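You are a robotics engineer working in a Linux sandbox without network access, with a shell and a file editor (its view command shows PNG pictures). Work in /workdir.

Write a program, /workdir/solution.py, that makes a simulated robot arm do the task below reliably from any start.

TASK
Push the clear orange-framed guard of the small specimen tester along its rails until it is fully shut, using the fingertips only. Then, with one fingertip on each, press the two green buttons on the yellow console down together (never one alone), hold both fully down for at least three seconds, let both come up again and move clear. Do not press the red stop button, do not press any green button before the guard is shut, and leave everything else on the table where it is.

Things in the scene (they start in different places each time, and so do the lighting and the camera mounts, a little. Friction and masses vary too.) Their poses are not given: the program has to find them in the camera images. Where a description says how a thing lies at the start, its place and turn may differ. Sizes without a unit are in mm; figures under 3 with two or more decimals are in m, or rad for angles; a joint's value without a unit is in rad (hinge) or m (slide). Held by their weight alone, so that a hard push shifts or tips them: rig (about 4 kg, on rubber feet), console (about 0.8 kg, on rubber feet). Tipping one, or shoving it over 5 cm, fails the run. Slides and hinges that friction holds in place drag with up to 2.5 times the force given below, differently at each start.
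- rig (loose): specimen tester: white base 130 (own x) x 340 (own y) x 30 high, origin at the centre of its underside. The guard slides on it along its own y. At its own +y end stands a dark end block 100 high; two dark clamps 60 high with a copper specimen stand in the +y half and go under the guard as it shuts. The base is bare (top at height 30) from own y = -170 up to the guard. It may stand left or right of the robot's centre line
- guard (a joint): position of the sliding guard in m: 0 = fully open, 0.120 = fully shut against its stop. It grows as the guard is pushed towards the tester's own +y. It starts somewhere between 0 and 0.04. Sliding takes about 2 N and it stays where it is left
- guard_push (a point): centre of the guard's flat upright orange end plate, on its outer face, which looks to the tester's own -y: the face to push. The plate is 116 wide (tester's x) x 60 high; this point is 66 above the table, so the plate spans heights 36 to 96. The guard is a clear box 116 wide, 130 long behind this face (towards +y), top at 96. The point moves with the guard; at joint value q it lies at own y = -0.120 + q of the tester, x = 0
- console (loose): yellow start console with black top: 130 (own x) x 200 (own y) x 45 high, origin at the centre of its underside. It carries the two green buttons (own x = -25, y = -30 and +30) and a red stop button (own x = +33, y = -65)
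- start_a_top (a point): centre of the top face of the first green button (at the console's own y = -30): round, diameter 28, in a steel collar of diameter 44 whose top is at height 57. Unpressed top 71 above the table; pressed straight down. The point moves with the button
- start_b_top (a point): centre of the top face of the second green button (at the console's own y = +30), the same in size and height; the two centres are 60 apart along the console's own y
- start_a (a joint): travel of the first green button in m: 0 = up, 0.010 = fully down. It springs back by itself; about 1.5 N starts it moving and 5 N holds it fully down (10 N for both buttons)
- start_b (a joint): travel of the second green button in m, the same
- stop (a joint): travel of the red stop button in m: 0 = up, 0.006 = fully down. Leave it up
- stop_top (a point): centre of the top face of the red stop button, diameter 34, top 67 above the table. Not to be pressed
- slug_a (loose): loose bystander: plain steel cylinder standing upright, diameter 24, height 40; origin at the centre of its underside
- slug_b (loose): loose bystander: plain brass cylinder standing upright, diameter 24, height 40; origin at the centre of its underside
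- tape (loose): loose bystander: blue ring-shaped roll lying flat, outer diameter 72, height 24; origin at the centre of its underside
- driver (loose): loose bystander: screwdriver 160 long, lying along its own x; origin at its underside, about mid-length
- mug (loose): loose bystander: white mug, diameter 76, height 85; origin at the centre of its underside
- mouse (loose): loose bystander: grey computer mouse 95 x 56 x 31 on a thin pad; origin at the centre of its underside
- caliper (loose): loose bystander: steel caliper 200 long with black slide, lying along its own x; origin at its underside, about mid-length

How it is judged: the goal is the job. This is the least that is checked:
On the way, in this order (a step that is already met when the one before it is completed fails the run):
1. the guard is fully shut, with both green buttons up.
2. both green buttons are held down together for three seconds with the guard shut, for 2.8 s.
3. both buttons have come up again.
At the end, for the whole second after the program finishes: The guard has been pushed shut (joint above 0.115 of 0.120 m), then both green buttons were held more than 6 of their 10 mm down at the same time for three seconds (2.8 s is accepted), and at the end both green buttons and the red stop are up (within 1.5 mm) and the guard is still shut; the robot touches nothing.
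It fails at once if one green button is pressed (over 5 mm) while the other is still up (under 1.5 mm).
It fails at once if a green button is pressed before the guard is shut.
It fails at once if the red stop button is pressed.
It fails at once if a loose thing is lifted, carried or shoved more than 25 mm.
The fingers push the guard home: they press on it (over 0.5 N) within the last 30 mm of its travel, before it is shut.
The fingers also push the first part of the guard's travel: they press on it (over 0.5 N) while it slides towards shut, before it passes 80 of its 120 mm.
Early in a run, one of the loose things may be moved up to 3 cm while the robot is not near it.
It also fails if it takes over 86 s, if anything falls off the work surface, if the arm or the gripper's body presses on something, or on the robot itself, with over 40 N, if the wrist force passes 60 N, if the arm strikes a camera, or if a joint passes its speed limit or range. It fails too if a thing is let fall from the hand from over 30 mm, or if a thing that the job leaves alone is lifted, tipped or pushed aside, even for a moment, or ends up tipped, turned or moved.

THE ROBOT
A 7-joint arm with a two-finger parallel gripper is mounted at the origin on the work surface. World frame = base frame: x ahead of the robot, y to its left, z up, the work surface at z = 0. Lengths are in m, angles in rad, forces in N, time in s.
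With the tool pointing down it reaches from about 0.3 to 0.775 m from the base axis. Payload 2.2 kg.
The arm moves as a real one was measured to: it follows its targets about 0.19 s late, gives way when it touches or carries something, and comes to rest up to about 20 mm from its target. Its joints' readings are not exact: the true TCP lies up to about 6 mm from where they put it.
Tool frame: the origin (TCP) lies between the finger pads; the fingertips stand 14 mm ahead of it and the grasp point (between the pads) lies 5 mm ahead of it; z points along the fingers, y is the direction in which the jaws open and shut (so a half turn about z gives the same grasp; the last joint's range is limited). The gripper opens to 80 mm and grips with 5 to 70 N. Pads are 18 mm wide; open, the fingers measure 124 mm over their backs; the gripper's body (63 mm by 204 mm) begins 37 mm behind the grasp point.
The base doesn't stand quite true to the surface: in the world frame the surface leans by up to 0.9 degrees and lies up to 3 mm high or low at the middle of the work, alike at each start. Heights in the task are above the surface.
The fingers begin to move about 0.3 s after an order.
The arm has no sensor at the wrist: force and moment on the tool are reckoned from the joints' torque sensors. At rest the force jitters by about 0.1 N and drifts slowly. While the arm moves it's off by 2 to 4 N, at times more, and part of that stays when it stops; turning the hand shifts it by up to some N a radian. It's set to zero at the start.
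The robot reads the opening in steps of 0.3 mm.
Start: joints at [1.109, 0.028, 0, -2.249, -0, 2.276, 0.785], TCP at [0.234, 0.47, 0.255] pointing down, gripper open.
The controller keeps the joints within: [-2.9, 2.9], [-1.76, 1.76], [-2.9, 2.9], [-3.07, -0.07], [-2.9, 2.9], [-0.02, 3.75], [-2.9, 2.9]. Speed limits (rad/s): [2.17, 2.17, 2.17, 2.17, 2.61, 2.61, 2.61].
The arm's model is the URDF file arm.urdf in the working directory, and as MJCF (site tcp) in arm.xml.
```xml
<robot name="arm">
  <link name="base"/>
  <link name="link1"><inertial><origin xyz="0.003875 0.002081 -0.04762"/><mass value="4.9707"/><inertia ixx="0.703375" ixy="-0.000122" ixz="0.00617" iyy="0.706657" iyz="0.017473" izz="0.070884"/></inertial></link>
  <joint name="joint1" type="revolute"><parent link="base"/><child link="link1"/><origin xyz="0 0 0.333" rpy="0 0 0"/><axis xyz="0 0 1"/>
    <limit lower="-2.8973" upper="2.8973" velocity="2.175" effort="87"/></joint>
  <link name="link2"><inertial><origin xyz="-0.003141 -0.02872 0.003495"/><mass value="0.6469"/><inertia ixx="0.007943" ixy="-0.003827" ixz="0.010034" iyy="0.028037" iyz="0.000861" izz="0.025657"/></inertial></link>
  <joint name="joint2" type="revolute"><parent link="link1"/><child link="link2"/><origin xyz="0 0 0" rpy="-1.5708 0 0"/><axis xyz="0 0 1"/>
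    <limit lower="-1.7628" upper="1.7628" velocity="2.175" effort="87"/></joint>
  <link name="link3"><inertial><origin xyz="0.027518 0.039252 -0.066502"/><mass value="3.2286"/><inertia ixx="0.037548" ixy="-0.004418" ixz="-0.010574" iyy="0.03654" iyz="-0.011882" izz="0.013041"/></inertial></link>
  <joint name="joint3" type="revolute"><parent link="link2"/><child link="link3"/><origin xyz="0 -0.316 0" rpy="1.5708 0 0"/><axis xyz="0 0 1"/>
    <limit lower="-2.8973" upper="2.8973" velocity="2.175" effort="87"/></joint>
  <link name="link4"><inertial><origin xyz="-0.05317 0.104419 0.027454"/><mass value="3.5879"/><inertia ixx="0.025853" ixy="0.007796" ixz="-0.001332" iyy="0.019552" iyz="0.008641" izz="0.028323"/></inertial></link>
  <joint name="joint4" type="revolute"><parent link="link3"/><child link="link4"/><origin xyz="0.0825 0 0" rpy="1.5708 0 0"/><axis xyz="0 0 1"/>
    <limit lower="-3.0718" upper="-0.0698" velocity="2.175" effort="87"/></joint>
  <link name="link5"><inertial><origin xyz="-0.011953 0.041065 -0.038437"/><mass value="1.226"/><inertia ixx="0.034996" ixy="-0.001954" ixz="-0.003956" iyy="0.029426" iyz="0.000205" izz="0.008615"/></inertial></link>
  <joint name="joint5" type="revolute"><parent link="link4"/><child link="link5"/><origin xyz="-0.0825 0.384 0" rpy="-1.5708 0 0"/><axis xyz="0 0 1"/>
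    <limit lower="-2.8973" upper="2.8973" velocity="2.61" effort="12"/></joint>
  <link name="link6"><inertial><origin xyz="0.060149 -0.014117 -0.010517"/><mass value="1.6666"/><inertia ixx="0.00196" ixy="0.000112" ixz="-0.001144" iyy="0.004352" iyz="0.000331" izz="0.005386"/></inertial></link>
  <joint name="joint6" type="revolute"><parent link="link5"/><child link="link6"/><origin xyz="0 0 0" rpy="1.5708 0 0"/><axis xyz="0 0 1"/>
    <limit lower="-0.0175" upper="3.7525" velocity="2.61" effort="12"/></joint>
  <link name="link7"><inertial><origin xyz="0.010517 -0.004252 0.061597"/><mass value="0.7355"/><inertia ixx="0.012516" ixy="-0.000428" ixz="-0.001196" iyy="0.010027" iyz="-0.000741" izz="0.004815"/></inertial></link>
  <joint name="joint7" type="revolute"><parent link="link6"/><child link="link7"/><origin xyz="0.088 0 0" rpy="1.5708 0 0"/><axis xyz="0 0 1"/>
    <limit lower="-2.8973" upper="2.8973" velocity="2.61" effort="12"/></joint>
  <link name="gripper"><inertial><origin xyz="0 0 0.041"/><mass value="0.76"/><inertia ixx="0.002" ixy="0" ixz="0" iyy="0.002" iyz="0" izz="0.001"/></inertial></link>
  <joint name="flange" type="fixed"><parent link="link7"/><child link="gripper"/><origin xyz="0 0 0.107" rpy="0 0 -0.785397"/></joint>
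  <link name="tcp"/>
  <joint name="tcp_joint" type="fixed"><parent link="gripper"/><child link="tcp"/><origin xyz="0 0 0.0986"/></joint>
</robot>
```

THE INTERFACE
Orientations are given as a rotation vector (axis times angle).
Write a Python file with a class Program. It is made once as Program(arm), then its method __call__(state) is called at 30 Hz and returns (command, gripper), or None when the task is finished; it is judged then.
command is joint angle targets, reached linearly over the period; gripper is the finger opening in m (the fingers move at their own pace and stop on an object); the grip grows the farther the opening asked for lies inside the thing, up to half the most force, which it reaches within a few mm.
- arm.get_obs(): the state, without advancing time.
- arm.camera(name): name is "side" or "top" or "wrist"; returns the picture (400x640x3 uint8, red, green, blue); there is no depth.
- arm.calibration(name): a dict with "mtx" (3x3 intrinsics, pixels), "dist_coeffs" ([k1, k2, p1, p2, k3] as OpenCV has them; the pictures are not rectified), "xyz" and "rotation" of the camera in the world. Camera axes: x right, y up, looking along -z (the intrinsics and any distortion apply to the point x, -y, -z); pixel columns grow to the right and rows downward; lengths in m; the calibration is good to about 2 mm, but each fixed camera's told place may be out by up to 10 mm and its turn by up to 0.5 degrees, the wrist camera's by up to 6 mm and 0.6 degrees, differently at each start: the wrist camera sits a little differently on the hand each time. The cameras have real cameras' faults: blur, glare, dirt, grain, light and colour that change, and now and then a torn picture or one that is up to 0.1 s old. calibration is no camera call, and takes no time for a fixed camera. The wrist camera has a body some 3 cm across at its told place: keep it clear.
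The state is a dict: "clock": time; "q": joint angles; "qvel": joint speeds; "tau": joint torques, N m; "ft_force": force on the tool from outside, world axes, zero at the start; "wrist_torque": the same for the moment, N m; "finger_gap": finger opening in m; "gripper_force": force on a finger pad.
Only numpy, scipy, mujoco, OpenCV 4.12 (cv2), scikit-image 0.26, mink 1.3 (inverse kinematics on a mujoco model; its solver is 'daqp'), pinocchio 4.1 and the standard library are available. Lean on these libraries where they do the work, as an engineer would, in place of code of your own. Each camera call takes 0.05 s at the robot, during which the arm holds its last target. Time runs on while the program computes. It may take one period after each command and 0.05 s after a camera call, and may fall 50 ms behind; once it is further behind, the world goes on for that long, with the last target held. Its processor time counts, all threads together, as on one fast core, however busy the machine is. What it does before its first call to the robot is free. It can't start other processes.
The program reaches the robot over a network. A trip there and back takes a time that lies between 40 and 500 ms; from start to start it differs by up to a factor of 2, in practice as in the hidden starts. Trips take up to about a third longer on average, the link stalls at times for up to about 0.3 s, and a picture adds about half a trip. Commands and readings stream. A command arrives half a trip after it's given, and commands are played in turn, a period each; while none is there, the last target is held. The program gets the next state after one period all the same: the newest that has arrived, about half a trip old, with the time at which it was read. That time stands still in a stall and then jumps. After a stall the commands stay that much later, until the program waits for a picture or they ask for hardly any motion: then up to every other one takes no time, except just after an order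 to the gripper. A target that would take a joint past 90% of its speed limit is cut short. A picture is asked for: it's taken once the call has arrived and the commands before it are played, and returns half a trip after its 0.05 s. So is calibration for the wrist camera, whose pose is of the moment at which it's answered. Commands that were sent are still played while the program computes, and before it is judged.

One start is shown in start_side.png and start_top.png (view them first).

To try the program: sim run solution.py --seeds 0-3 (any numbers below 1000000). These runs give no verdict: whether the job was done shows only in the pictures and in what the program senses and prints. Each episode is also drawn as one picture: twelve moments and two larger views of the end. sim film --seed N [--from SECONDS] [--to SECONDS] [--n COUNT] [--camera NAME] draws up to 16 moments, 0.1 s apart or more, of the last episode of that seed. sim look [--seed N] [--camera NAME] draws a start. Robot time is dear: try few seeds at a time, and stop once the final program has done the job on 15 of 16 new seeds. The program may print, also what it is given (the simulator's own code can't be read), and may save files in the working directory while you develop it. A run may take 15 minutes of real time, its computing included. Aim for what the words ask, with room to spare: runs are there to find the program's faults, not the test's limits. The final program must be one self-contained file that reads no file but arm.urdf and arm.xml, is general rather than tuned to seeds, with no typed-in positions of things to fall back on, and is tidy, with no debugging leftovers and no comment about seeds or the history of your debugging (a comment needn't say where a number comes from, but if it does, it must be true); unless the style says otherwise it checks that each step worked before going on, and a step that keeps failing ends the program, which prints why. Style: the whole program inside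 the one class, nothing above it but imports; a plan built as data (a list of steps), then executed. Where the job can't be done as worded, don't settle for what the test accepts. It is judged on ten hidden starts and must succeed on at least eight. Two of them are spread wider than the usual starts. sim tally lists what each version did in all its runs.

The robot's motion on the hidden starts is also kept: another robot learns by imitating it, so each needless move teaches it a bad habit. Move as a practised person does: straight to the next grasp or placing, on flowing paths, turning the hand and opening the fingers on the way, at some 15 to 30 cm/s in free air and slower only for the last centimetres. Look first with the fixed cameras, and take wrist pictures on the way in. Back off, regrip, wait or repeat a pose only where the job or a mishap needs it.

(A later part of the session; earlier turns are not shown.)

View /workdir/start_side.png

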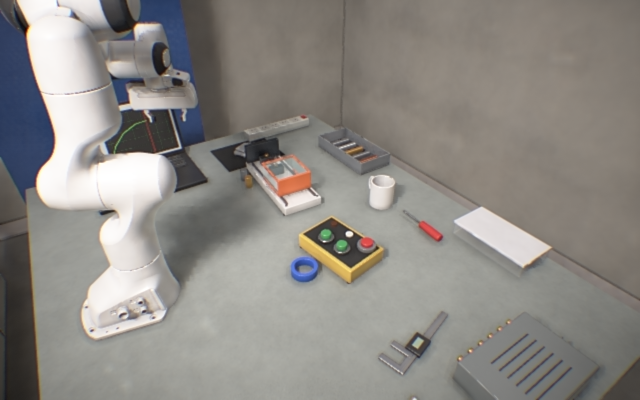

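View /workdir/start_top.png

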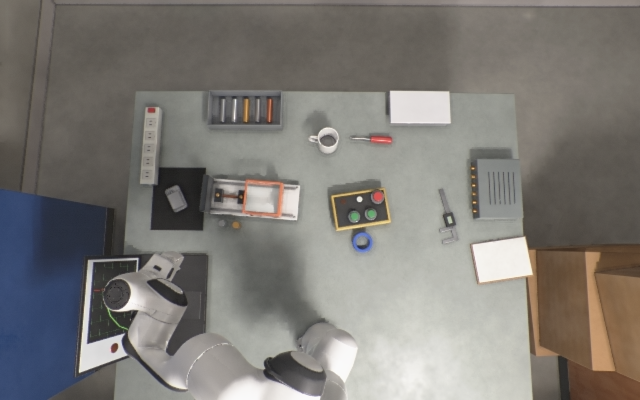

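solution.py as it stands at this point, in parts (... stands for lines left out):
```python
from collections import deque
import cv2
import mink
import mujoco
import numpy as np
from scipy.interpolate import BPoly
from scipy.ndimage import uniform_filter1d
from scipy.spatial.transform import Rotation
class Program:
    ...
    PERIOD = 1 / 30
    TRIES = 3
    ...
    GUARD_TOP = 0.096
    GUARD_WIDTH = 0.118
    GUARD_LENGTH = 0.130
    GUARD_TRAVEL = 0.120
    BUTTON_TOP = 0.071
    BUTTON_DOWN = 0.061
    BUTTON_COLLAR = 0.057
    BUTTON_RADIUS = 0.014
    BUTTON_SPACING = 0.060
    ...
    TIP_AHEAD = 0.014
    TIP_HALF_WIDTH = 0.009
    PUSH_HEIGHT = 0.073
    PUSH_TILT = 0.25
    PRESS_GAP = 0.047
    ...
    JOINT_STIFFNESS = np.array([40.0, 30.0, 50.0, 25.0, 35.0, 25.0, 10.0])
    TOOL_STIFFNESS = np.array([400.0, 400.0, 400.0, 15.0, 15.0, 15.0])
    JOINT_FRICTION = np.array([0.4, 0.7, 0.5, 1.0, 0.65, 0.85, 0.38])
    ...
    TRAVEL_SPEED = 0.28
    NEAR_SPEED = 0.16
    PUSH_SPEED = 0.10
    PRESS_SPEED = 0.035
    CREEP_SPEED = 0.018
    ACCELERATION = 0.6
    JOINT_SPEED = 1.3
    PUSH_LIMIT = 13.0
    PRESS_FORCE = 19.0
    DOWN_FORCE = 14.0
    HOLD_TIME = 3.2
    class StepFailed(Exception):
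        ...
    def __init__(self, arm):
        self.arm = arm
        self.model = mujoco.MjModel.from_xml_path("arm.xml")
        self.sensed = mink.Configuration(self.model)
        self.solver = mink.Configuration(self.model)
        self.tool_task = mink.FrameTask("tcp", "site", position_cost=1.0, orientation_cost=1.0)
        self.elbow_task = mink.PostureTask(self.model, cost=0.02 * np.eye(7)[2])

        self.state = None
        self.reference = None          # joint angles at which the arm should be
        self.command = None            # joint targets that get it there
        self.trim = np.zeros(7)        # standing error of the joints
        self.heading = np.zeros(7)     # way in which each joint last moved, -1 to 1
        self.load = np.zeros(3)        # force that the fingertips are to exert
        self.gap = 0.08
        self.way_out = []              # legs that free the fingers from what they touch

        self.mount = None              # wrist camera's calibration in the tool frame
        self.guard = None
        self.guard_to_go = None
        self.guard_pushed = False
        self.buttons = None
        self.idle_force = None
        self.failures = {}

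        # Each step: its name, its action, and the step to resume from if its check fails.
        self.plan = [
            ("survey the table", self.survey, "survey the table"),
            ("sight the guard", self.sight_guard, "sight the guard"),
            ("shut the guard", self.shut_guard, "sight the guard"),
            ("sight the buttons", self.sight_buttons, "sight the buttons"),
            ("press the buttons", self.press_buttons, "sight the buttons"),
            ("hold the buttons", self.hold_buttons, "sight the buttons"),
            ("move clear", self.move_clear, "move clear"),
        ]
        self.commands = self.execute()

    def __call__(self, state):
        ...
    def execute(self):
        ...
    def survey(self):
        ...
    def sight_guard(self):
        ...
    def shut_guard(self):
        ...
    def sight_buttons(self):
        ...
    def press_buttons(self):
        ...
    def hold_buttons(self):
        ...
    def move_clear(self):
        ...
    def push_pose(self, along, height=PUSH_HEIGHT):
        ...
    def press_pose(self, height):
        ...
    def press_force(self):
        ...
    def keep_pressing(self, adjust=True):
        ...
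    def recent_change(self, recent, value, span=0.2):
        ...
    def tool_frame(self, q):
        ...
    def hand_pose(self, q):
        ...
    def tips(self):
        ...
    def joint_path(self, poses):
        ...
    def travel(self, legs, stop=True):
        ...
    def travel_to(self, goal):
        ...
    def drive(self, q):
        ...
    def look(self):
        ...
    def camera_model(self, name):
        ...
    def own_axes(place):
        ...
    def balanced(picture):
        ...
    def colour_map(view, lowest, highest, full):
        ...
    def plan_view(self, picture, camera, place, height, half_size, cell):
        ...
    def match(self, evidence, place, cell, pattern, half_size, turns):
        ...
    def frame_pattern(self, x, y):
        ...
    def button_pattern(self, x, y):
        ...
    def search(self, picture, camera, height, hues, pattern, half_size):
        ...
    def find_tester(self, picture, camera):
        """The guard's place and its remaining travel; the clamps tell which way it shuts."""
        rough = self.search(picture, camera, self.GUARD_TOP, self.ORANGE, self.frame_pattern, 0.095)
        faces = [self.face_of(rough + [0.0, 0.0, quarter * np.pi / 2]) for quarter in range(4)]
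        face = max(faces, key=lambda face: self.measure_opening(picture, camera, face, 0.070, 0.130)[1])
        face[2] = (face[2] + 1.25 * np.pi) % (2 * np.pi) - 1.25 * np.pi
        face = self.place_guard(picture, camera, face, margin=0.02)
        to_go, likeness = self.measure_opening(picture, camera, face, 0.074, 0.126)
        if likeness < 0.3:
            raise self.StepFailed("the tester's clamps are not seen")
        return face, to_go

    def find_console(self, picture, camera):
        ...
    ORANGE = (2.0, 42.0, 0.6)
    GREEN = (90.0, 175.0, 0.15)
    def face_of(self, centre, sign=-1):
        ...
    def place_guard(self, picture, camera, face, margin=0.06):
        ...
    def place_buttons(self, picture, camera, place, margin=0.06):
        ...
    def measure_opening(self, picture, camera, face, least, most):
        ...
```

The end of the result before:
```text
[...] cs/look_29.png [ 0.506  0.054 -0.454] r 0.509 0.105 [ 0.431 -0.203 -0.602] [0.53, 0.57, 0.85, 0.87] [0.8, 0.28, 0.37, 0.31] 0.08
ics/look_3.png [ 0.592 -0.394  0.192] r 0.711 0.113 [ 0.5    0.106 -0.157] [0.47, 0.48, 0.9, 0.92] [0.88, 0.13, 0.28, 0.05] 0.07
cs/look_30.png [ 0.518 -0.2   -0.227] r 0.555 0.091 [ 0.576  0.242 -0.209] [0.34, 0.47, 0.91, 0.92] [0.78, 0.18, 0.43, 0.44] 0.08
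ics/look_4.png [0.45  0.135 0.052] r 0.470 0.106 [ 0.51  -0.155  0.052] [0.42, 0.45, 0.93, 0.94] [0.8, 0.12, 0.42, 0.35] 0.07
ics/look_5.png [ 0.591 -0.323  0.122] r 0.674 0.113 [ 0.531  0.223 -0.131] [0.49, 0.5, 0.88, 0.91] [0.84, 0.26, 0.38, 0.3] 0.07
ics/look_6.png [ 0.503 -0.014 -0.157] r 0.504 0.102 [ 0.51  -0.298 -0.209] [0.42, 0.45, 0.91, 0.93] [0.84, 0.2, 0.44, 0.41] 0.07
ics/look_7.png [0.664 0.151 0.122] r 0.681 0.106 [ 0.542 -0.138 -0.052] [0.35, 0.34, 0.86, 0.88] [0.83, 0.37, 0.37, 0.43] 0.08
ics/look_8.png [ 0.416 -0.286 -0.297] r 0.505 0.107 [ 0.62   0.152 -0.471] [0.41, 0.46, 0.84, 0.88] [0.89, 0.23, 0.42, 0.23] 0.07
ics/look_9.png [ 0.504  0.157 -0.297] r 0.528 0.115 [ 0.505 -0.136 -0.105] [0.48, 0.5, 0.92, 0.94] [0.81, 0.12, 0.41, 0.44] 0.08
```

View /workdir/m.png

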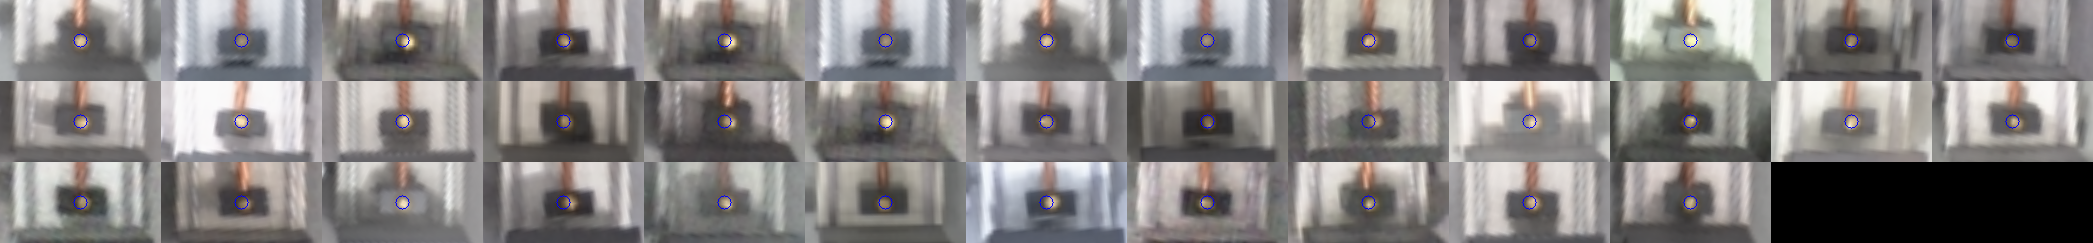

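```bash
cd /workdir; sed -i 's/if likeness < 0.3:/if likeness < 0.55:/' solution.py
cat > wrap.txt <<'E'

import pickle, time
Base = Program
class Tap:
    def __init__(s, arm): s.arm, s.pics = arm, []
    def get_obs(s): return s.arm.get_obs()
    def calibration(s, n): return s.arm.calibration(n)
    def camera(s, n):
        p = s.arm.camera(n); s.pics.append((n, p, s.arm.get_obs())); return p
class Program(Base):
    def __init__(s, arm):
        s.tap = Tap(arm); Base.__init__(s, s.tap); s.log = []; s.step = ''; s.scores = []; s.n = 0; s.extra = {}
        def tagged(name, act):
            def go():
                s.step = name; s.extra[name] = (None if s.guard is None else s.guard.copy(), s.guard_to_go, s.buttons)
                yield from act()
            return go
        s.plan = [(n, tagged(n, a), r) for n, a, r in s.plan]
    def match(s, *a):
        r = Base.match(s, *a); s.scores.append(round(r[1], 2)); return r
    def __call__(s, st):
        r = Base.__call__(s, st)
        if s.step == 'hold the buttons':
            s.n += 1
            if s.n == 50: s.extra['hold'] = s.tap.arm.camera('wrist')
        if r is None:
            s.extra['end'] = s.tap.arm.camera('top'); s.extra['cal'] = s.camera_model('top'); s.extra['mount'] = s.mount
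            name = 'data/r_%d.pkl' % (time.time() * 1000); print(name, s.scores)
            pickle.dump((s.log, s.tap.pics, s.extra), open(name, 'wb'))
        else: s.log.append((st, r[0].copy(), s.reference.copy(), s.step, s.load.copy()))
        return r
E
cat > ana.py <<'E'
import pickle,sys,cv2,numpy as np
from solution import Program
np.set_printoptions(precision=1,suppress=True,linewidth=220,floatmode='fixed')
P=Program(None);rows=[];verbose='-v' in sys.argv
for f in [a for a in sys.argv[1:] if a!='-v']:
    log,pics,ex=pickle.load(open(f,'rb'));print('==',f,'pics',[(p[0],round(p[2]['clock'],1),round(abs(p[2]['qvel']).max(),3)) for p in pics],'T %.1f'%log[-1][0]['clock'])
    g0=ex['sight the guard'][0];g,tg,_=ex['shut the guard'];U=P.own_axes(g);b0=ex['sight the buttons'][2];b=ex['press the buttons'][2];B=P.own_axes(b)
    G=[];H=[]
    for i,(st,c,ref,step,load) in enumerate(log):
        p=P.hand_pose(st['q']);r=P.hand_pose(ref)
        o,A=(g,U) if 'guard' in step or (step=='sight the buttons' and np.hypot(*(p[:2]-b[:2]))>.1) else (b,B)
        o3=np.r_[o[:2],0];row=np.r_[st['clock'],(r[:3]-o3)@A*1e3,(p[:3]-o3)@A*1e3,np.degrees(p[3:]-r[3:]),st['ft_force']@A]
        if o is g: G.append(row)
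        elif step!='survey the table': H.append((step,row))
        if verbose and i%3==0: print('%-9s'%step[:9],row[0:1],row[1:4],row[4:7],row[7:10],row[10:],round(st['finger_gap']*1e3),np.round(load[2]))
    G=np.array(G);low=G[G[:,6]<90];f0=[l for l in log if l[3]=='shut the guard'][0][0]['ft_force']@U
    cross=G[(G[:,6]<102)][0];out=G[G[:,6]<102][-1]
    k=low[:,5].argmax();first=low[low[:,5]>low[k,5]-1][0]
    print(' guard',g.round(3).tolist(),'moved',(g-g0)[:2]*1e3,'y at z=102 in %.0f out %.0f'%(cross[5],out[5]-low[k,5]),'stop-pred %.1f'%(low[k,5]+9-tg*1e3),'x %.1f z %.1f zmin %.1f'%(low[k,4],low[k,6],low[:,6].min()),'peakF %.1f'%(f0[1]-low[:,11]).max())
    h=np.array([r for s,r in H if s.startswith('hold')]);pr=np.array([r for s,r in H if s.startswith('press')]);mv=np.array([r for s,r in H if s.startswith('move')])
    a=np.vstack([pr,h,mv]);on=a[a[:,6]<77]
    print(' buttons',b.round(3).tolist(),'moved',(b-b0)[:2]*1e3,'hold pos',h[-1,4:7],'ang',h[-1,7:10],'max roll %.1f'%abs(on[:,9]).max(),'F',h[-1,10:]-pr[0,10:],'Fz range %.1f %.1f'%(h[:,12].min()-pr[0,12],h[:,12].max()-pr[0,12]),'zrange %.1f'%np.ptp(h[:,6]),'down %.1f s'%np.ptp(a[a[:,6]<h[-1,6]+.7,0]))
    cal=ex['cal'];v=[]
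    for im in (pics[0][1],ex['end']):
        v.append(P.plan_view(im,cal,g0+.1*P.own_axes(g0)[:,1],.096,(.1,.2),.001)[:400,:200])
    rows.append(cv2.resize(np.hstack([pics[1][1],pics[-1][1],ex['hold']]+v)[...,::-1],None,fx=.8,fy=.8,interpolation=cv2.INTER_AREA))
cv2.imwrite('m.png',np.vstack(rows))
E
cat > go.sh <<'E'
cat solution.py wrap.txt $2 > dev.py; sim run dev.py --seeds $1 | tee last.txt | grep -v drawn; python ana.py $(grep -o 'data/r_[0-9]*.pkl' last.txt) $V
E
V=-v bash go.sh 1
```

```text
seed 1: ran (21.62 s, 0.13 s of it while the program computed)
  peaks (forces smoothed over 0.04 s; joint_speed as a share of its limit): {'wrist_N': 21.39, 'joint_speed': 0.5}
  printed:
    Done: guard shut, both buttons held and released
    data/r_1799214816834.pkl [0.53, 0.54, 0.83, 0.87, 0.61, 0.98]
1 run
== data/r_1799214816834.pkl pics [('top', 0.4, np.float64(0.001)), ('wrist', 4.8, np.float64(0.042)), ('wrist', 13.0, np.float64(0.01))] T 19.9
survey th [0.0] [-219.1  322.5  238.2] [-219.1  322.5  238.2] [0.0 0.0 0.0] [0.0 0.0 0.0] 80 0.0
sight the [0.6] [ 33.0 894.1 238.1] [ 33.0 897.5 238.2] [-0.2 -0.1  0.0] [-0.0  0.1 -0.3] 80 0.0
sight the [0.7] [ 32.8 886.2 237.9] [ 33.0 897.5 238.2] [-0.7 -0.2  0.0] [-0.0  0.1 -0.1] 80 0.0
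sight the [0.8] [ 32.5 877.3 237.6] [ 33.0 897.5 238.1] [-1.2 -0.4  0.1] [0.0 0.4 0.0] 80 0.0
sight the [0.9] [ 32.1 862.8 237.1] [ 32.6 897.2 237.5] [-2.0 -0.7  0.1] [0.2 0.5 0.3] 80 0.0
sight the [1.0] [ 31.5 840.4 236.4] [ 32.5 895.0 234.6] [-3.0 -1.0  0.2] [-0.3  1.4  1.2] 80 0.0
sight the [1.1] [ 30.7 813.9 235.6] [ 33.2 890.6 231.9] [-4.3 -1.4  0.3] [0.1 1.2 0.5] 75 0.0
sight the [1.2] [ 29.8 786.0 234.6] [ 34.4 882.6 229.6] [-5.4 -1.9  0.4] [1.1 1.7 1.1] 66 0.0
sight the [1.3] [ 28.9 758.0 233.7] [ 35.9 869.7 228.1] [-6.1 -2.2  0.4] [1.4 3.2 2.1] 56 0.0
sight the [1.4] [ 28.0 730.1 232.8] [ 37.5 850.1 227.1] [-6.6 -2.4  0.5] [0.7 1.2 1.4] 46 0.0
sight the [1.5] [ 27.1 702.1 231.8] [ 39.1 823.8 226.5] [-6.8 -2.6  0.5] [0.9 1.4 0.8] 36 0.0
sight the [1.6] [ 26.2 674.2 230.9] [ 39.9 793.8 226.2] [-6.9 -2.6  0.5] [ 2.6  1.5 -0.8] 26 0.0
sight the [1.7] [ 25.3 646.2 230.0] [ 39.2 763.3 226.1] [-7.0 -2.6  0.6] [ 1.4  0.3 -0.2] 16 0.0
sight the [1.8] [ 24.4 618.3 229.0] [ 37.4 733.7 225.9] [-7.0 -2.5  0.7] [ 0.0  2.3 -0.8] 6 0.0
sight the [1.9] [ 23.5 590.3 228.1] [ 35.0 705.1 225.5] [-7.0 -2.5  0.7] [ 1.1 -0.2  1.0] 1 0.0
sight the [2.0] [ 22.6 562.4 227.2] [ 32.4 674.5 224.9] [-6.9 -2.3  0.8] [1.7 2.0 0.5] 1 0.0
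sight the [2.1] [ 21.7 534.4 226.3] [ 30.3 648.7 224.3] [-7.0 -2.3  0.8] [ 1.8  0.6 -0.7] 1 0.0
sight the [2.2] [ 20.8 506.5 225.4] [ 27.8 618.2 223.6] [-6.9 -2.2  0.8] [ 1.4  0.3 -0.8] 1 0.0
sight the [2.3] [ 19.9 478.5 224.5] [ 26.2 597.2 223.1] [-7.3 -2.2  0.8] [ 2.4  2.7 -0.4] 1 0.0
sight the [2.4] [ 19.0 450.6 223.6] [ 24.4 564.6 222.4] [-7.0 -2.1  0.8] [ 3.3  3.4 -0.6] 1 0.0
sight the [2.5] [ 18.1 422.6 222.7] [ 23.0 536.6 222.2] [-7.0 -2.0  0.7] [ 0.8  3.3 -1.4] 1 0.0
sight the [2.6] [ 17.3 394.6 221.8] [ 20.6 508.8 222.2] [-7.0 -2.0  0.7] [ 1.8  2.3 -1.1] 1 0.0
sight the [2.7] [ 16.4 366.7 220.9] [ 18.4 481.1 222.3] [-7.0 -1.9  0.6] [ 2.0  2.6 -0.2] 1 0.0
sight the [2.8] [ 15.5 338.7 219.9] [ 16.1 451.4 222.2] [-6.9 -1.9  0.5] [ 1.9  2.2 -1.0] 1 0.0
sight the [2.9] [ 14.6 310.7 219.0] [ 14.2 424.1 221.8] [-6.9 -1.9  0.4] [ 0.5  1.7 -1.2] 1 0.0
sight the [3.0] [ 13.7 282.7 218.1] [ 12.4 396.8 221.2] [-6.9 -1.9  0.4] [2.1 1.5 1.1] 1 0.0
sight the [3.1] [ 12.8 254.8 217.2] [ 11.3 376.3 220.7] [-7.3 -2.0  0.4] [ 1.5  2.8 -0.7] 1 0.0
sight the [3.2] [ 11.9 226.8 216.3] [  9.4 342.2 219.8] [-6.9 -1.9  0.4] [2.8 1.7 0.5] 1 0.0
sight the [3.3] [ 11.0 198.8 215.4] [  8.2 317.1 219.1] [-7.1 -2.0  0.4] [ 1.4  2.2 -0.3] 1 0.0
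sight the [3.4] [ 10.1 170.8 214.5] [  6.8 289.7 218.3] [-7.1 -2.0  0.4] [2.0 1.9 0.9] 1 0.0
sight the [3.5] [  9.3 142.8 213.6] [  5.6 262.4 217.5] [-7.1 -2.0  0.5] [ 3.7  2.8 -1.4] 1 0.0
sight the [3.6] [  8.4 115.0 212.7] [  5.0 235.5 216.7] [-7.1 -2.0  0.4] [ 3.9  2.1 -1.4] 1 0.0
sight the [3.7] [  7.5  89.4 211.8] [  4.4 206.5 215.9] [-6.8 -1.8  0.4] [ 2.6  2.4 -1.9] 1 0.0
sight the [3.8] [  6.8  68.9 211.1] [  3.7 181.7 215.2] [-6.5 -1.7  0.4] [ 2.3  4.2 -2.2] 1 0.0
sight the [3.9] [  6.3  56.3 210.7] [  2.6 154.4 214.4] [-5.5 -1.4  0.4] [2.1 2.4 1.1] 1 0.0
sight the [4.0] [  6.1  47.8 210.4] [  1.5 127.4 213.5] [-4.4 -1.1  0.3] [ 1.7  2.6 -0.6] 1 0.0
sight the [4.1] [  5.7  40.9 210.1] [  0.6 105.8 212.5] [-3.6 -0.8  0.3] [ 3.2  2.7 -2.6] 1 0.0
sight the [4.2] [  5.5  38.9 210.0] [ -0.4  79.6 210.1] [-2.3 -0.3  0.2] [ 2.4  0.3 -1.7] 1 0.0
sight the [4.3] [  5.5  38.9 210.0] [ -0.4  63.3 207.3] [-1.5  0.1  0.1] [ 2.6  1.7 -0.9] 1 0.0
shut the  [4.4] [  4.7  38.5 202.8] [  0.4  52.3 204.9] [-0.8 -0.2  0.0] [ 1.3  2.8 -1.4] 1 0.0
shut the  [4.9] [  4.6  35.7 201.5] [  5.0  38.4 203.7] [-0.0 -0.0  0.1] [ 1.4  2.0 -0.3] 1 0.0
shut the  [5.0] [  4.3  30.0 198.6] [  5.1  38.2 204.0] [-0.1  0.0  0.3] [ 1.2  1.5 -0.6] 1 0.0
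shut the  [5.1] [  3.8  19.6 192.8] [  5.1  38.2 204.1] [-0.2  0.1  0.6] [ 1.5  1.9 -0.9] 1 0.0
shut the  [5.2] [  3.2   6.8 184.2] [  5.2  38.0 204.1] [-0.3  0.1  1.0] [ 1.6  2.1 -0.4] 1 0.0
shut the  [5.3] [  2.6  -5.6 174.2] [  5.3  36.6 203.7] [-0.4  0.1  1.3] [ 1.7  2.5 -0.0] 1 0.0
shut the  [5.4] [  2.0 -16.9 162.9] [  4.8  32.5 202.2] [-0.4  0.1  1.5] [2.2 2.3 1.3] 1 0.0
shut the  [5.5] [  1.5 -26.7 150.3] [  3.2  25.3 199.0] [-0.5  0.0  1.7] [2.0 2.3 0.8] 1 0.0
shut the  [5.6] [  1.0 -34.8 136.6] [  0.7  13.3 191.9] [-0.5 -0.1  1.6] [0.9 3.6 0.8] 1 0.0
shut the  [5.7] [  0.6 -40.6 121.7] [ -1.7  -0.1 181.3] [-0.5 -0.1  1.4] [1.5 1.8 0.3] 1 0.0
shut the  [5.8] [  0.3 -43.4 106.1] [ -3.3 -11.0 170.2] [-0.5 -0.0  1.3] [1.9 0.4 0.8] 1 0.0
shut the  [5.9] [  0.2 -41.6  90.5] [ -4.3 -21.3 156.7] [-0.4  0.0  1.1] [1.6 2.5 0.4] 1 0.0
shut the  [6.0] [  0.1 -33.4  78.2] [ -4.8 -29.3 142.0] [-0.3  0.2  0.9] [-0.3  2.4  0.7] 1 0.0
shut the  [6.1] [  0.1 -21.9  73.4] [ -4.7 -36.0 125.3] [-0.2  0.2  0.7] [ 2.3  2.1 -0.3] 1 0.0
shut the  [6.2] [  0.1 -11.5  73.0] [ -4.5 -39.4 108.4] [-0.2  0.1  0.5] [ 0.6  2.8 -0.0] 1 0.0
shut the  [6.3] [ 0.1 -1.5 73.0] [ -4.1 -39.7  95.7] [-0.2 -0.0  0.3] [ 0.8  3.0 -1.5] 1 0.0
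shut the  [6.4] [ 0.1  8.5 73.0] [ -2.8 -35.7  78.6] [-0.1 -0.2 -0.0] [0.7 2.2 0.2] 1 0.0
shut the  [6.5] [ 0.1 18.5 73.0] [ -0.4 -29.8  69.9] [-0.1 -0.3 -0.1] [ 2.8  0.5 -0.9] 1 0.0
shut the  [6.6] [ 0.1 28.5 73.0] [  2.4 -21.5  64.9] [ 0.0 -0.4 -0.2] [ 4.2  1.2 -1.1] 1 0.0
shut the  [6.7] [ 0.1 38.5 73.0] [  4.6 -12.2  64.4] [ 0.2 -0.5 -0.2] [3.0 1.6 0.3] 1 0.0
shut the  [6.8] [ 0.1 48.5 73.0] [ 5.8 -3.0 66.1] [ 0.3 -0.6 -0.3] [ 3.2 -1.8 -2.9] 1 0.0
shut the  [6.9] [ 0.0 58.5 73.0] [ 5.7  3.5 66.6] [ 0.2 -1.2 -0.4] [ 5.7 -2.6 -3.3] 1 0.0
shut the  [7.0] [ 0.0 68.1 73.0] [ 6.0 11.6 66.5] [ 0.1 -1.4 -0.6] [ 6.9 -3.5 -1.5] 1 0.0
shut the  [7.1] [ 0.0 75.1 73.0] [ 6.2 21.1 66.3] [ 0.2 -1.4 -0.6] [ 4.6 -4.0 -2.4] 1 0.0
shut the  [7.2] [ 0.0 78.7 73.0] [ 6.5 31.2 66.1] [ 0.2 -1.4 -0.6] [ 3.6 -3.9 -2.7] 1 0.0
shut the  [7.3] [ 0.0 80.6 73.0] [ 6.8 42.4 65.9] [ 0.3 -1.4 -0.6] [ 3.4 -2.8 -2.1] 1 0.0
shut the  [7.4] [ 0.0 82.4 73.0] [ 7.0 51.6 65.8] [ 0.3 -1.3 -0.6] [ 4.1 -3.5 -2.4] 1 0.0
shut the  [7.5] [ 0.0 84.2 73.0] [ 6.9 60.9 66.0] [ 0.4 -1.3 -0.5] [ 3.0 -1.7 -2.2] 1 0.0
shut the  [7.6] [ 0.0 86.0 73.0] [ 6.4 66.4 66.6] [ 0.4 -1.2 -0.4] [ 3.9 -1.4 -2.5] 1 0.0
shut the  [7.7] [ 0.0 87.8 73.0] [ 5.6 70.0 67.5] [ 0.4 -1.2 -0.4] [ 4.7 -2.5 -2.2] 1 0.0
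shut the  [7.8] [ 0.0 89.6 73.0] [ 4.7 72.2 68.2] [ 0.3 -1.1 -0.4] [ 5.0 -2.6 -1.0] 1 0.0
shut the  [7.9] [ 0.0 91.4 73.0] [ 4.1 73.7 68.7] [ 0.3 -1.1 -0.4] [ 5.2 -3.2 -1.4] 1 0.0
shut the  [8.0] [ 0.0 93.2 73.0] [ 3.9 75.7 68.8] [ 0.2 -1.1 -0.4] [ 5.5 -3.6 -1.1] 1 0.0
shut the  [8.1] [ 0.0 95.0 73.0] [ 4.0 77.5 68.8] [ 0.3 -1.1 -0.5] [ 5.2 -3.5 -0.5] 1 0.0
shut the  [8.2] [ 0.0 96.8 73.0] [ 4.0 79.1 68.8] [ 0.3 -1.1 -0.5] [ 5.7 -3.0 -0.5] 1 0.0
shut the  [8.3] [ 0.0 98.6 73.0] [ 4.1 81.1 68.7] [ 0.3 -1.1 -0.5] [ 4.9 -3.3 -0.4] 1 0.0
shut the  [8.4] [  0.0 100.4  73.0] [ 4.1 82.9 68.7] [ 0.3 -1.1 -0.5] [ 5.0 -3.1 -0.5] 1 0.0
shut the  [8.5] [  0.0 102.2  73.0] [ 4.2 84.5 68.7] [ 0.3 -1.1 -0.5] [ 5.0 -3.0 -0.6] 1 0.0
shut the  [8.6] [  0.0 104.0  73.0] [ 4.2 86.5 68.6] [ 0.3 -1.1 -0.5] [ 4.6 -2.4 -0.7] 1 0.0
shut the  [8.7] [  0.0 105.8  73.0] [ 4.3 88.3 68.6] [ 0.3 -1.1 -0.5] [ 4.2 -2.6 -0.7] 1 0.0
shut the  [8.8] [  0.0 107.6  73.0] [ 4.3 90.1 68.6] [ 0.3 -1.1 -0.5] [ 4.5 -2.1 -1.0] 1 0.0
shut the  [8.9] [  0.0 109.4  73.0] [ 4.4 91.9 68.6] [ 0.3 -1.1 -0.5] [ 4.4 -4.2 -0.9] 1 0.0
shut the  [9.0] [  0.0 111.2  73.0] [ 4.4 91.9 68.6] [ 0.3 -1.4 -0.6] [ 4.6 -4.0 -1.2] 1 0.0
shut the  [9.1] [  0.0 113.0  73.0] [ 4.4 92.0 68.6] [ 0.2 -1.6 -0.6] [ 4.6 -5.1 -1.6] 1 0.0
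sight the [9.2] [  0.0 112.8  73.0] [ 4.5 92.0 68.6] [ 0.2 -1.8 -0.8] [ 4.8 -6.1 -1.6] 1 0.0
sight the [9.3] [  0.1 109.1  73.2] [ 4.5 92.1 68.7] [ 0.2 -2.0 -1.3] [ 4.9 -6.7 -1.7] 1 0.0
sight the [9.4] [  0.1 100.9  74.1] [ 4.5 92.1 68.7] [ 0.1 -2.2 -2.2] [ 4.8 -7.5 -2.1] 1 0.0
sight the [9.5] [ 0.2 87.7 78.1] [ 4.5 92.2 68.7] [ 0.1 -2.3 -3.7] [ 5.1 -8.7 -2.7] 1 0.0
sight the [9.6] [ 0.1 75.0 87.0] [ 4.5 92.1 68.8] [ 0.1 -2.3 -5.0] [ 5.6 -8.0 -4.5] 1 0.0
sight the [9.7] [  0.1  66.6 100.2] [ 4.4 91.9 69.1] [ 0.3 -2.0 -5.4] [ 4.1 -4.4 -1.4] 2 0.0
sight the [9.8] [  0.1  62.9 115.6] [ 2.9 91.3 71.9] [ 0.4 -1.2 -4.5] [1.0 1.3 0.4] 11 0.0
sight the [9.9] [  1.0  65.5 131.6] [ 1.3 88.9 77.7] [ 1.4 -0.2 -3.1] [ 0.7  3.8 -1.0] 20 0.0
sight the [10.0] [  5.0  79.8 145.5] [ 0.8 81.1 87.9] [ 4.8  0.6 -1.7] [ 1.9  1.8 -2.2] 29 0.0
sight the [10.1] [ 11.3 103.1 155.4] [  0.7  72.1 101.0] [10.2  1.3 -0.8] [ 2.7  1.0 -0.4] 39 0.0
sight the [10.2] [ 18.3 129.1 162.1] [  1.4  65.0 114.1] [16.0  2.0 -0.5] [ 4.7 -0.8 -0.1] 46 0.0
sight the [10.3] [ 25.2 154.8 166.9] [  3.4  63.2 125.8] [20.8  2.3 -0.6] [ 3.3 -0.4 -1.5] 47 0.0
sight the [10.4] [ 31.7 179.4 170.3] [  7.3  69.5 137.6] [23.4  2.7 -0.5] [ 2.2 -1.1 -0.1] 47 0.0
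sight the [10.5] [ 37.9 202.7 172.9] [ 16.6  87.1 149.1] [23.7  2.9 -0.5] [4.0 0.2 0.6] 47 0.0
sight the [10.6] [ 43.8 224.7 174.8] [ 27.0 109.3 156.7] [23.8  2.8 -0.5] [ 4.3  0.0 -1.6] 47 0.0
sight the [10.7] [ 49.4 245.8 176.3] [ 37.0 135.2 162.4] [23.6  2.7 -0.5] [ 2.0  0.4 -0.9] 47 0.0
sight the [10.8] [ 54.7 265.9 177.4] [ 46.1 166.3 167.0] [22.3  2.5 -0.4] [ 3.0 -0.2  0.7] 47 0.0
sight the [10.9] [ 59.9 285.3 178.3] [ 52.1 195.0 170.1] [21.0  2.2 -0.3] [ 2.3  0.9 -0.9] 47 0.0
sight the [11.0] [ 64.9 304.1 178.9] [ 56.1 217.4 172.0] [20.5  2.3 -0.3] [ 2.4  0.4 -0.8] 47 0.0
sight the [11.1] [ 69.9 322.5 179.3] [ 60.1 240.1 173.6] [19.8  2.2 -0.3] [ 1.5  1.3 -1.5] 47 0.0
sight the [11.2] [ 74.7 340.6 179.6] [ 63.8 261.2 174.9] [19.3  2.2 -0.3] [ 0.2 -0.4  0.4] 47 0.0
sight the [11.3] [ 79.5 358.6 179.7] [ 67.7 281.4 175.8] [18.8  2.1 -0.3] [ 0.6 -1.2 -1.3] 47 0.0
sight the [11.4] [ 84.3 376.5 179.6] [ 71.3 299.3 176.5] [19.0  2.1 -0.3] [ 2.3 -0.3  0.4] 47 0.0
sight the [11.5] [ 89.1 394.5 179.4] [ 75.7 319.9 177.1] [18.4  2.1 -0.4] [ 1.1 -0.9  0.4] 47 0.0
sight the [11.6] [ 94.0 412.7 179.0] [ 79.8 338.5 177.5] [18.4  2.1 -0.4] [ 0.6  0.7 -0.9] 47 0.0
sight the [11.7] [ 98.9 431.1 178.4] [ 84.2 358.4 177.8] [18.1  2.1 -0.4] [-0.8 -0.7 -1.4] 47 0.0
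sight the [11.8] [103.9 449.8 177.5] [ 87.9 375.2 177.9] [18.7  2.2 -0.4] [-1.5  0.1 -1.4] 47 0.0
sight the [11.9] [109.1 469.2 176.3] [ 92.1 393.4 178.0] [19.0  2.3 -0.4] [-0.4 -0.6 -0.5] 47 0.0
sight the [12.0] [114.4 489.0 174.7] [ 97.8 413.0 178.4] [19.0  2.5 -0.5] [-0.4 -1.0 -0.4] 47 0.0
sight the [12.1] [ -4.6 -14.2 172.5] [  5.6 -93.3 177.8] [19.5  2.6 -0.4] [-0.5 -0.8  0.0] 47 0.0
sight the [12.2] [ -6.0   0.5 170.0] [  2.7 -73.9 177.6] [18.4  2.4 -0.3] [-0.7  0.5 -0.5] 47 0.0
sight the [12.3] [ -6.7   9.0 167.3] [ -0.1 -52.4 177.6] [15.4  2.0 -0.3] [-1.1  0.1  1.7] 47 0.0
sight the [12.4] [ -7.0  11.7 165.4] [ -2.3 -35.6 177.2] [12.3  1.7 -0.3] [-1.6 -0.6 -0.1] 47 0.0
sight the [12.5] [ -7.0  12.0 165.0] [ -4.9 -14.4 175.7] [ 7.7  1.2 -0.2] [-2.0  1.8  2.0] 47 0.0
sight the [12.6] [ -7.0  12.0 165.0] [ -6.8   1.8 173.3] [ 4.5  0.8 -0.2] [-2.3  2.6  1.8] 47 0.0
press the [12.7] [ -7.9  14.9 164.0] [ -7.8  12.3 169.8] [1.5 0.5 0.1] [-2.3  2.7  1.7] 47 0.0
press the [13.1] [ -7.2  13.7 161.5] [ -7.7  15.1 164.5] [ 0.0  0.0 -0.0] [-2.4  1.2  1.3] 47 0.0
press the [13.2] [ -5.8  11.1 155.8] [ -7.5  15.1 164.6] [ 0.2  0.1 -0.1] [-2.6  1.2  1.1] 47 0.0
press the [13.3] [ -3.6   6.9 144.7] [ -7.5  15.1 164.6] [ 0.4  0.1 -0.2] [-2.4  1.8  1.1] 47 0.0
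press the [13.4] [ -1.5   3.0 129.8] [ -7.4  14.9 164.5] [ 0.5  0.1 -0.2] [-2.5  1.8  1.1] 47 0.0
press the [13.5] [ -0.4   0.8 114.1] [ -6.7  13.4 163.5] [ 0.5  0.1 -0.3] [-2.0  2.2  1.6] 47 0.0
press the [13.7] [-0.0  0.1 99.9] [ -4.8  10.3 159.5] [ 0.2  0.3 -0.2] [-1.8  1.7  1.0] 47 0.0
press the [13.8] [ 0.0  0.0 90.6] [ -2.2   6.4 151.3] [-0.0  0.4 -0.0] [-1.7  2.5  0.7] 47 0.0
press the [13.8] [ 0.0  0.0 85.4] [  0.1   2.5 139.5] [-0.2  0.5  0.1] [-1.4  2.0 -0.7] 47 0.0
press the [13.9] [ 0.0  0.0 81.8] [  1.6  -1.0 122.0] [-0.4  0.5  0.1] [-2.3  1.6 -1.1] 47 0.0
press the [14.1] [ 0.0  0.0 78.3] [  1.4  -2.5 105.5] [-0.5  0.3  0.1] [-1.3  1.0  0.4] 47 0.0
press the [14.1] [ 0.0  0.0 74.8] [ 0.4 -2.8 93.1] [-0.5  0.2  0.0] [-2.0  1.7 -0.1] 47 0.0
press the [14.2] [ 0.0  0.0 71.3] [-0.1 -2.9 84.5] [-0.5  0.0  0.0] [-0.7  1.9  0.0] 47 0.0
press the [14.3] [ 0.0  0.0 67.8] [ 0.3 -2.9 80.3] [-0.5  0.0  0.0] [-2.3  1.4  0.3] 47 0.0
press the [14.4] [ 0.0  0.0 64.3] [ 0.9 -2.7 78.0] [-0.5  0.1  0.0] [-3.0  1.7 -0.1] 47 0.0
press the [14.5] [ 0.0  0.0 61.6] [ 1.2 -2.6 76.3] [-0.5  0.1  0.0] [-2.3  1.9  0.1] 47 0.0
press the [14.6] [-0.0 -0.0 61.0] [ 1.2 -2.6 73.8] [-0.5  0.2  0.0] [-2.3  2.3  0.4] 47 -1.0
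press the [14.8] [-0.0 -0.0 61.0] [ 1.1 -2.7 70.5] [-0.5  0.2  0.1] [-2.2  1.2  1.8] 47 -5.0
press the [14.8] [-0.0 -0.0 61.0] [ 1.1 -2.6 68.5] [-0.5  0.2  0.1] [-3.2  1.3  4.4] 47 -8.0
press the [14.9] [-0.0 -0.0 61.0] [ 1.1 -2.7 67.7] [-0.5  0.2  0.1] [-3.9  1.6  5.0] 47 -11.0
press the [15.0] [-0.0 -0.0 61.0] [ 1.0 -2.7 67.2] [-0.5  0.2  0.1] [-3.0  1.2  5.7] 47 -15.0
press the [15.1] [-0.0 -0.0 61.0] [ 0.9 -2.7 65.2] [-0.5  0.2  0.1] [-2.7  0.3  7.5] 47 -17.0
press the [15.2] [-0.0 -0.0 61.0] [ 0.9 -2.7 62.6] [-0.5  0.1  0.0] [-2.6  0.8  8.3] 47 -17.0
press the [15.3] [-0.0 -0.0 61.0] [ 1.1 -2.7 60.9] [-0.5  0.1  0.0] [-10.3  -0.8  18.3] 47 -17.0
press the [15.4] [-0.0 -0.0 61.0] [ 1.0 -2.7 60.9] [-0.5  0.1  0.0] [-8.6 -0.4 19.6] 47 -17.0
hold the  [15.5] [-0.0 -0.0 61.0] [ 1.0 -2.7 60.9] [-0.5  0.1  0.0] [-8.7 -0.3 19.3] 47 -17.0
hold the  [15.7] [-0.0 -0.0 61.0] [ 1.0 -2.7 60.9] [-0.5  0.1  0.0] [-8.6 -0.4 19.3] 47 -17.0
hold the  [15.8] [-0.0 -0.0 61.0] [ 1.0 -2.7 60.9] [-0.5  0.1  0.0] [-8.9 -0.3 19.4] 47 -17.0
hold the  [15.8] [-0.0 -0.0 61.0] [ 1.0 -2.7 60.9] [-0.5  0.1  0.0] [-8.7 -0.4 19.4] 47 -17.0
hold the  [15.9] [-0.0 -0.0 61.0] [ 1.0 -2.7 60.9] [-0.5  0.1  0.0] [-8.7 -0.4 19.5] 47 -17.0
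hold the  [16.0] [-0.0 -0.0 61.0] [ 1.0 -2.7 60.9] [-0.5  0.1  0.0] [-8.9 -0.3 19.2] 47 -17.0
hold the  [16.1] [-0.0 -0.0 61.0] [ 1.0 -2.7 60.9] [-0.5  0.1  0.0] [-8.8 -0.3 19.3] 47 -17.0
hold the  [16.2] [-0.0 -0.0 61.0] [ 1.0 -2.7 60.9] [-0.5  0.1  0.0] [-8.9 -0.3 19.7] 47 -18.0
hold the  [16.3] [-0.0 -0.0 61.0] [ 1.0 -2.7 60.9] [-0.5  0.1  0.0] [-8.7 -0.3 19.4] 47 -18.0
hold the  [16.4] [-0.0 -0.0 61.0] [ 1.0 -2.7 60.9] [-0.5  0.1  0.0] [-8.8 -0.3 19.5] 47 -18.0
hold the  [16.5] [-0.0 -0.0 61.0] [ 1.0 -2.7 60.9] [-0.5  0.1  0.0] [-8.9 -0.4 19.6] 47 -18.0
hold the  [16.6] [-0.0 -0.0 61.0] [ 1.0 -2.7 60.9] [-0.5  0.1  0.0] [-8.6 -0.3 19.5] 47 -18.0
hold the  [16.7] [-0.0 -0.0 61.0] [ 1.0 -2.7 60.9] [-0.5  0.1  0.0] [-8.7 -0.5 19.6] 47 -18.0
hold the  [16.8] [-0.0 -0.0 61.0] [ 1.0 -2.7 60.9] [-0.5  0.1  0.0] [-8.8 -0.4 19.2] 47 -18.0
hold the  [16.9] [-0.0 -0.0 61.0] [ 1.0 -2.7 60.9] [-0.5  0.1  0.0] [-8.7 -0.3 19.6] 47 -18.0
hold the  [17.1] [-0.0 -0.0 61.0] [ 1.0 -2.7 60.9] [-0.5  0.1  0.0] [-8.7 -0.3 19.6] 47 -18.0
hold the  [17.1] [-0.0 -0.0 61.0] [ 1.0 -2.7 60.9] [-0.5  0.1  0.0] [-8.6 -0.4 19.4] 47 -18.0
hold the  [17.6] [-0.0 -0.0 61.0] [ 1.0 -2.7 60.9] [-0.5  0.1  0.0] [-8.8 -0.3 19.5] 47 -18.0
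hold the  [17.7] [-0.0 -0.0 61.0] [ 1.0 -2.7 60.9] [-0.5  0.1  0.0] [-8.9 -0.3 19.5] 47 -18.0
hold the  [17.8] [-0.0 -0.0 61.0] [ 1.0 -2.7 60.9] [-0.5  0.1  0.0] [-8.4 -0.1 19.5] 47 -18.0
hold the  [17.9] [-0.0 -0.0 61.0] [ 1.0 -2.7 60.9] [-0.5  0.1  0.0] [-8.6 -0.3 19.7] 47 -18.0
hold the  [18.0] [-0.0 -0.0 61.0] [ 1.0 -2.7 60.9] [-0.5  0.1  0.0] [-8.6 -0.2 19.5] 47 -18.0
hold the  [18.1] [-0.0 -0.0 61.0] [ 1.0 -2.7 60.9] [-0.5  0.1  0.0] [-8.4 -0.4 19.6] 47 -18.0
hold the  [18.2] [-0.0 -0.0 61.0] [ 1.0 -2.7 60.9] [-0.5  0.1  0.0] [-8.7 -0.2 19.8] 47 -18.0
hold the  [18.3] [-0.0 -0.0 61.0] [ 1.0 -2.7 60.9] [-0.5  0.1  0.0] [-8.6 -0.3 20.0] 47 -18.0
hold the  [18.4] [-0.0 -0.0 61.0] [ 1.0 -2.7 60.8] [-0.5  0.1  0.0] [-8.7  0.1 19.8] 47 -18.0
hold the  [18.5] [-0.0 -0.0 61.0] [ 1.0 -2.7 60.8] [-0.5  0.1  0.0] [-8.6 -0.3 19.8] 47 -18.0
hold the  [18.6] [-0.0 -0.0 61.0] [ 1.0 -2.7 60.8] [-0.5  0.1  0.0] [-8.5 -0.1 19.7] 47 -18.0
hold the  [18.7] [-0.0 -0.0 61.0] [ 1.0 -2.7 60.8] [-0.5  0.1  0.0] [-8.5 -0.2 19.9] 47 -18.0
move clea [18.8] [ 0.0  0.0 62.3] [ 1.0 -2.7 60.8] [-0.5  0.1  0.0] [-8.7 -0.3 19.8] 47 -9.0
move clea [18.9] [ 0.0  0.0 67.2] [ 1.0 -2.7 60.8] [-0.5  0.1  0.0] [-8.6 -0.3 19.7] 47 -5.0
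move clea [19.0] [ 0.0  0.0 75.9] [ 1.0 -2.8 60.8] [-0.5  0.1  0.0] [-8.7 -0.4 19.7] 47 -2.0
move clea [19.1] [ 0.0  0.0 86.8] [ 1.1 -2.7 61.2] [-0.5  0.1  0.0] [-7.7 -0.2 11.9] 47 -1.0
move clea [19.2] [  0.1   0.0 100.7] [ 1.1 -2.7 62.3] [-0.5  0.1  0.0] [-6.0  0.3  7.6] 47 -1.0
move clea [19.3] [  0.1   0.0 116.6] [ 1.2 -2.7 67.0] [-0.5 -0.0  0.0] [-4.5  0.5  3.2] 47 -0.0
move clea [19.4] [  0.1   0.0 132.6] [ 1.8 -2.6 73.5] [-0.5  0.0  0.0] [-0.3  0.6 -1.6] 47 -0.0
move clea [19.5] [  0.1   0.0 148.2] [ 3.3 -2.2 82.7] [-0.5  0.2  0.1] [-1.2 -0.6 -0.9] 47 -0.0
move clea [19.6] [  0.0   0.0 160.4] [ 3.9 -2.1 93.1] [-0.5  0.2  0.1] [-1.7 -0.5 -1.4] 47 -0.0
move clea [19.7] [  0.0   0.0 167.1] [  4.2  -2.1 106.5] [-0.5  0.2  0.0] [-3.4  0.6  0.2] 47 -0.0
move clea [19.8] [  0.0   0.0 169.7] [  4.4  -2.1 123.4] [-0.5  0.1  0.0] [-2.9 -0.4 -1.8] 47 -0.0
 guard [0.598, -0.351, 0.454] moved [  5.7 -23.8] y at z=102 in -40 out -20 stop-pred 6.2 x 4.5 z 68.7 zmin 64.2 peakF 11.5
 buttons [0.485, 0.172, 0.105] moved [  8.2 -11.2] hold pos [ 1.0 -2.7 60.8] ang [-0.5  0.1  0.0] max roll 0.1 F [-6.2 -2.9 18.2] Fz range 17.5 18.3 zrange 0.0 down 3.9 s
```

View /workdir/m.png

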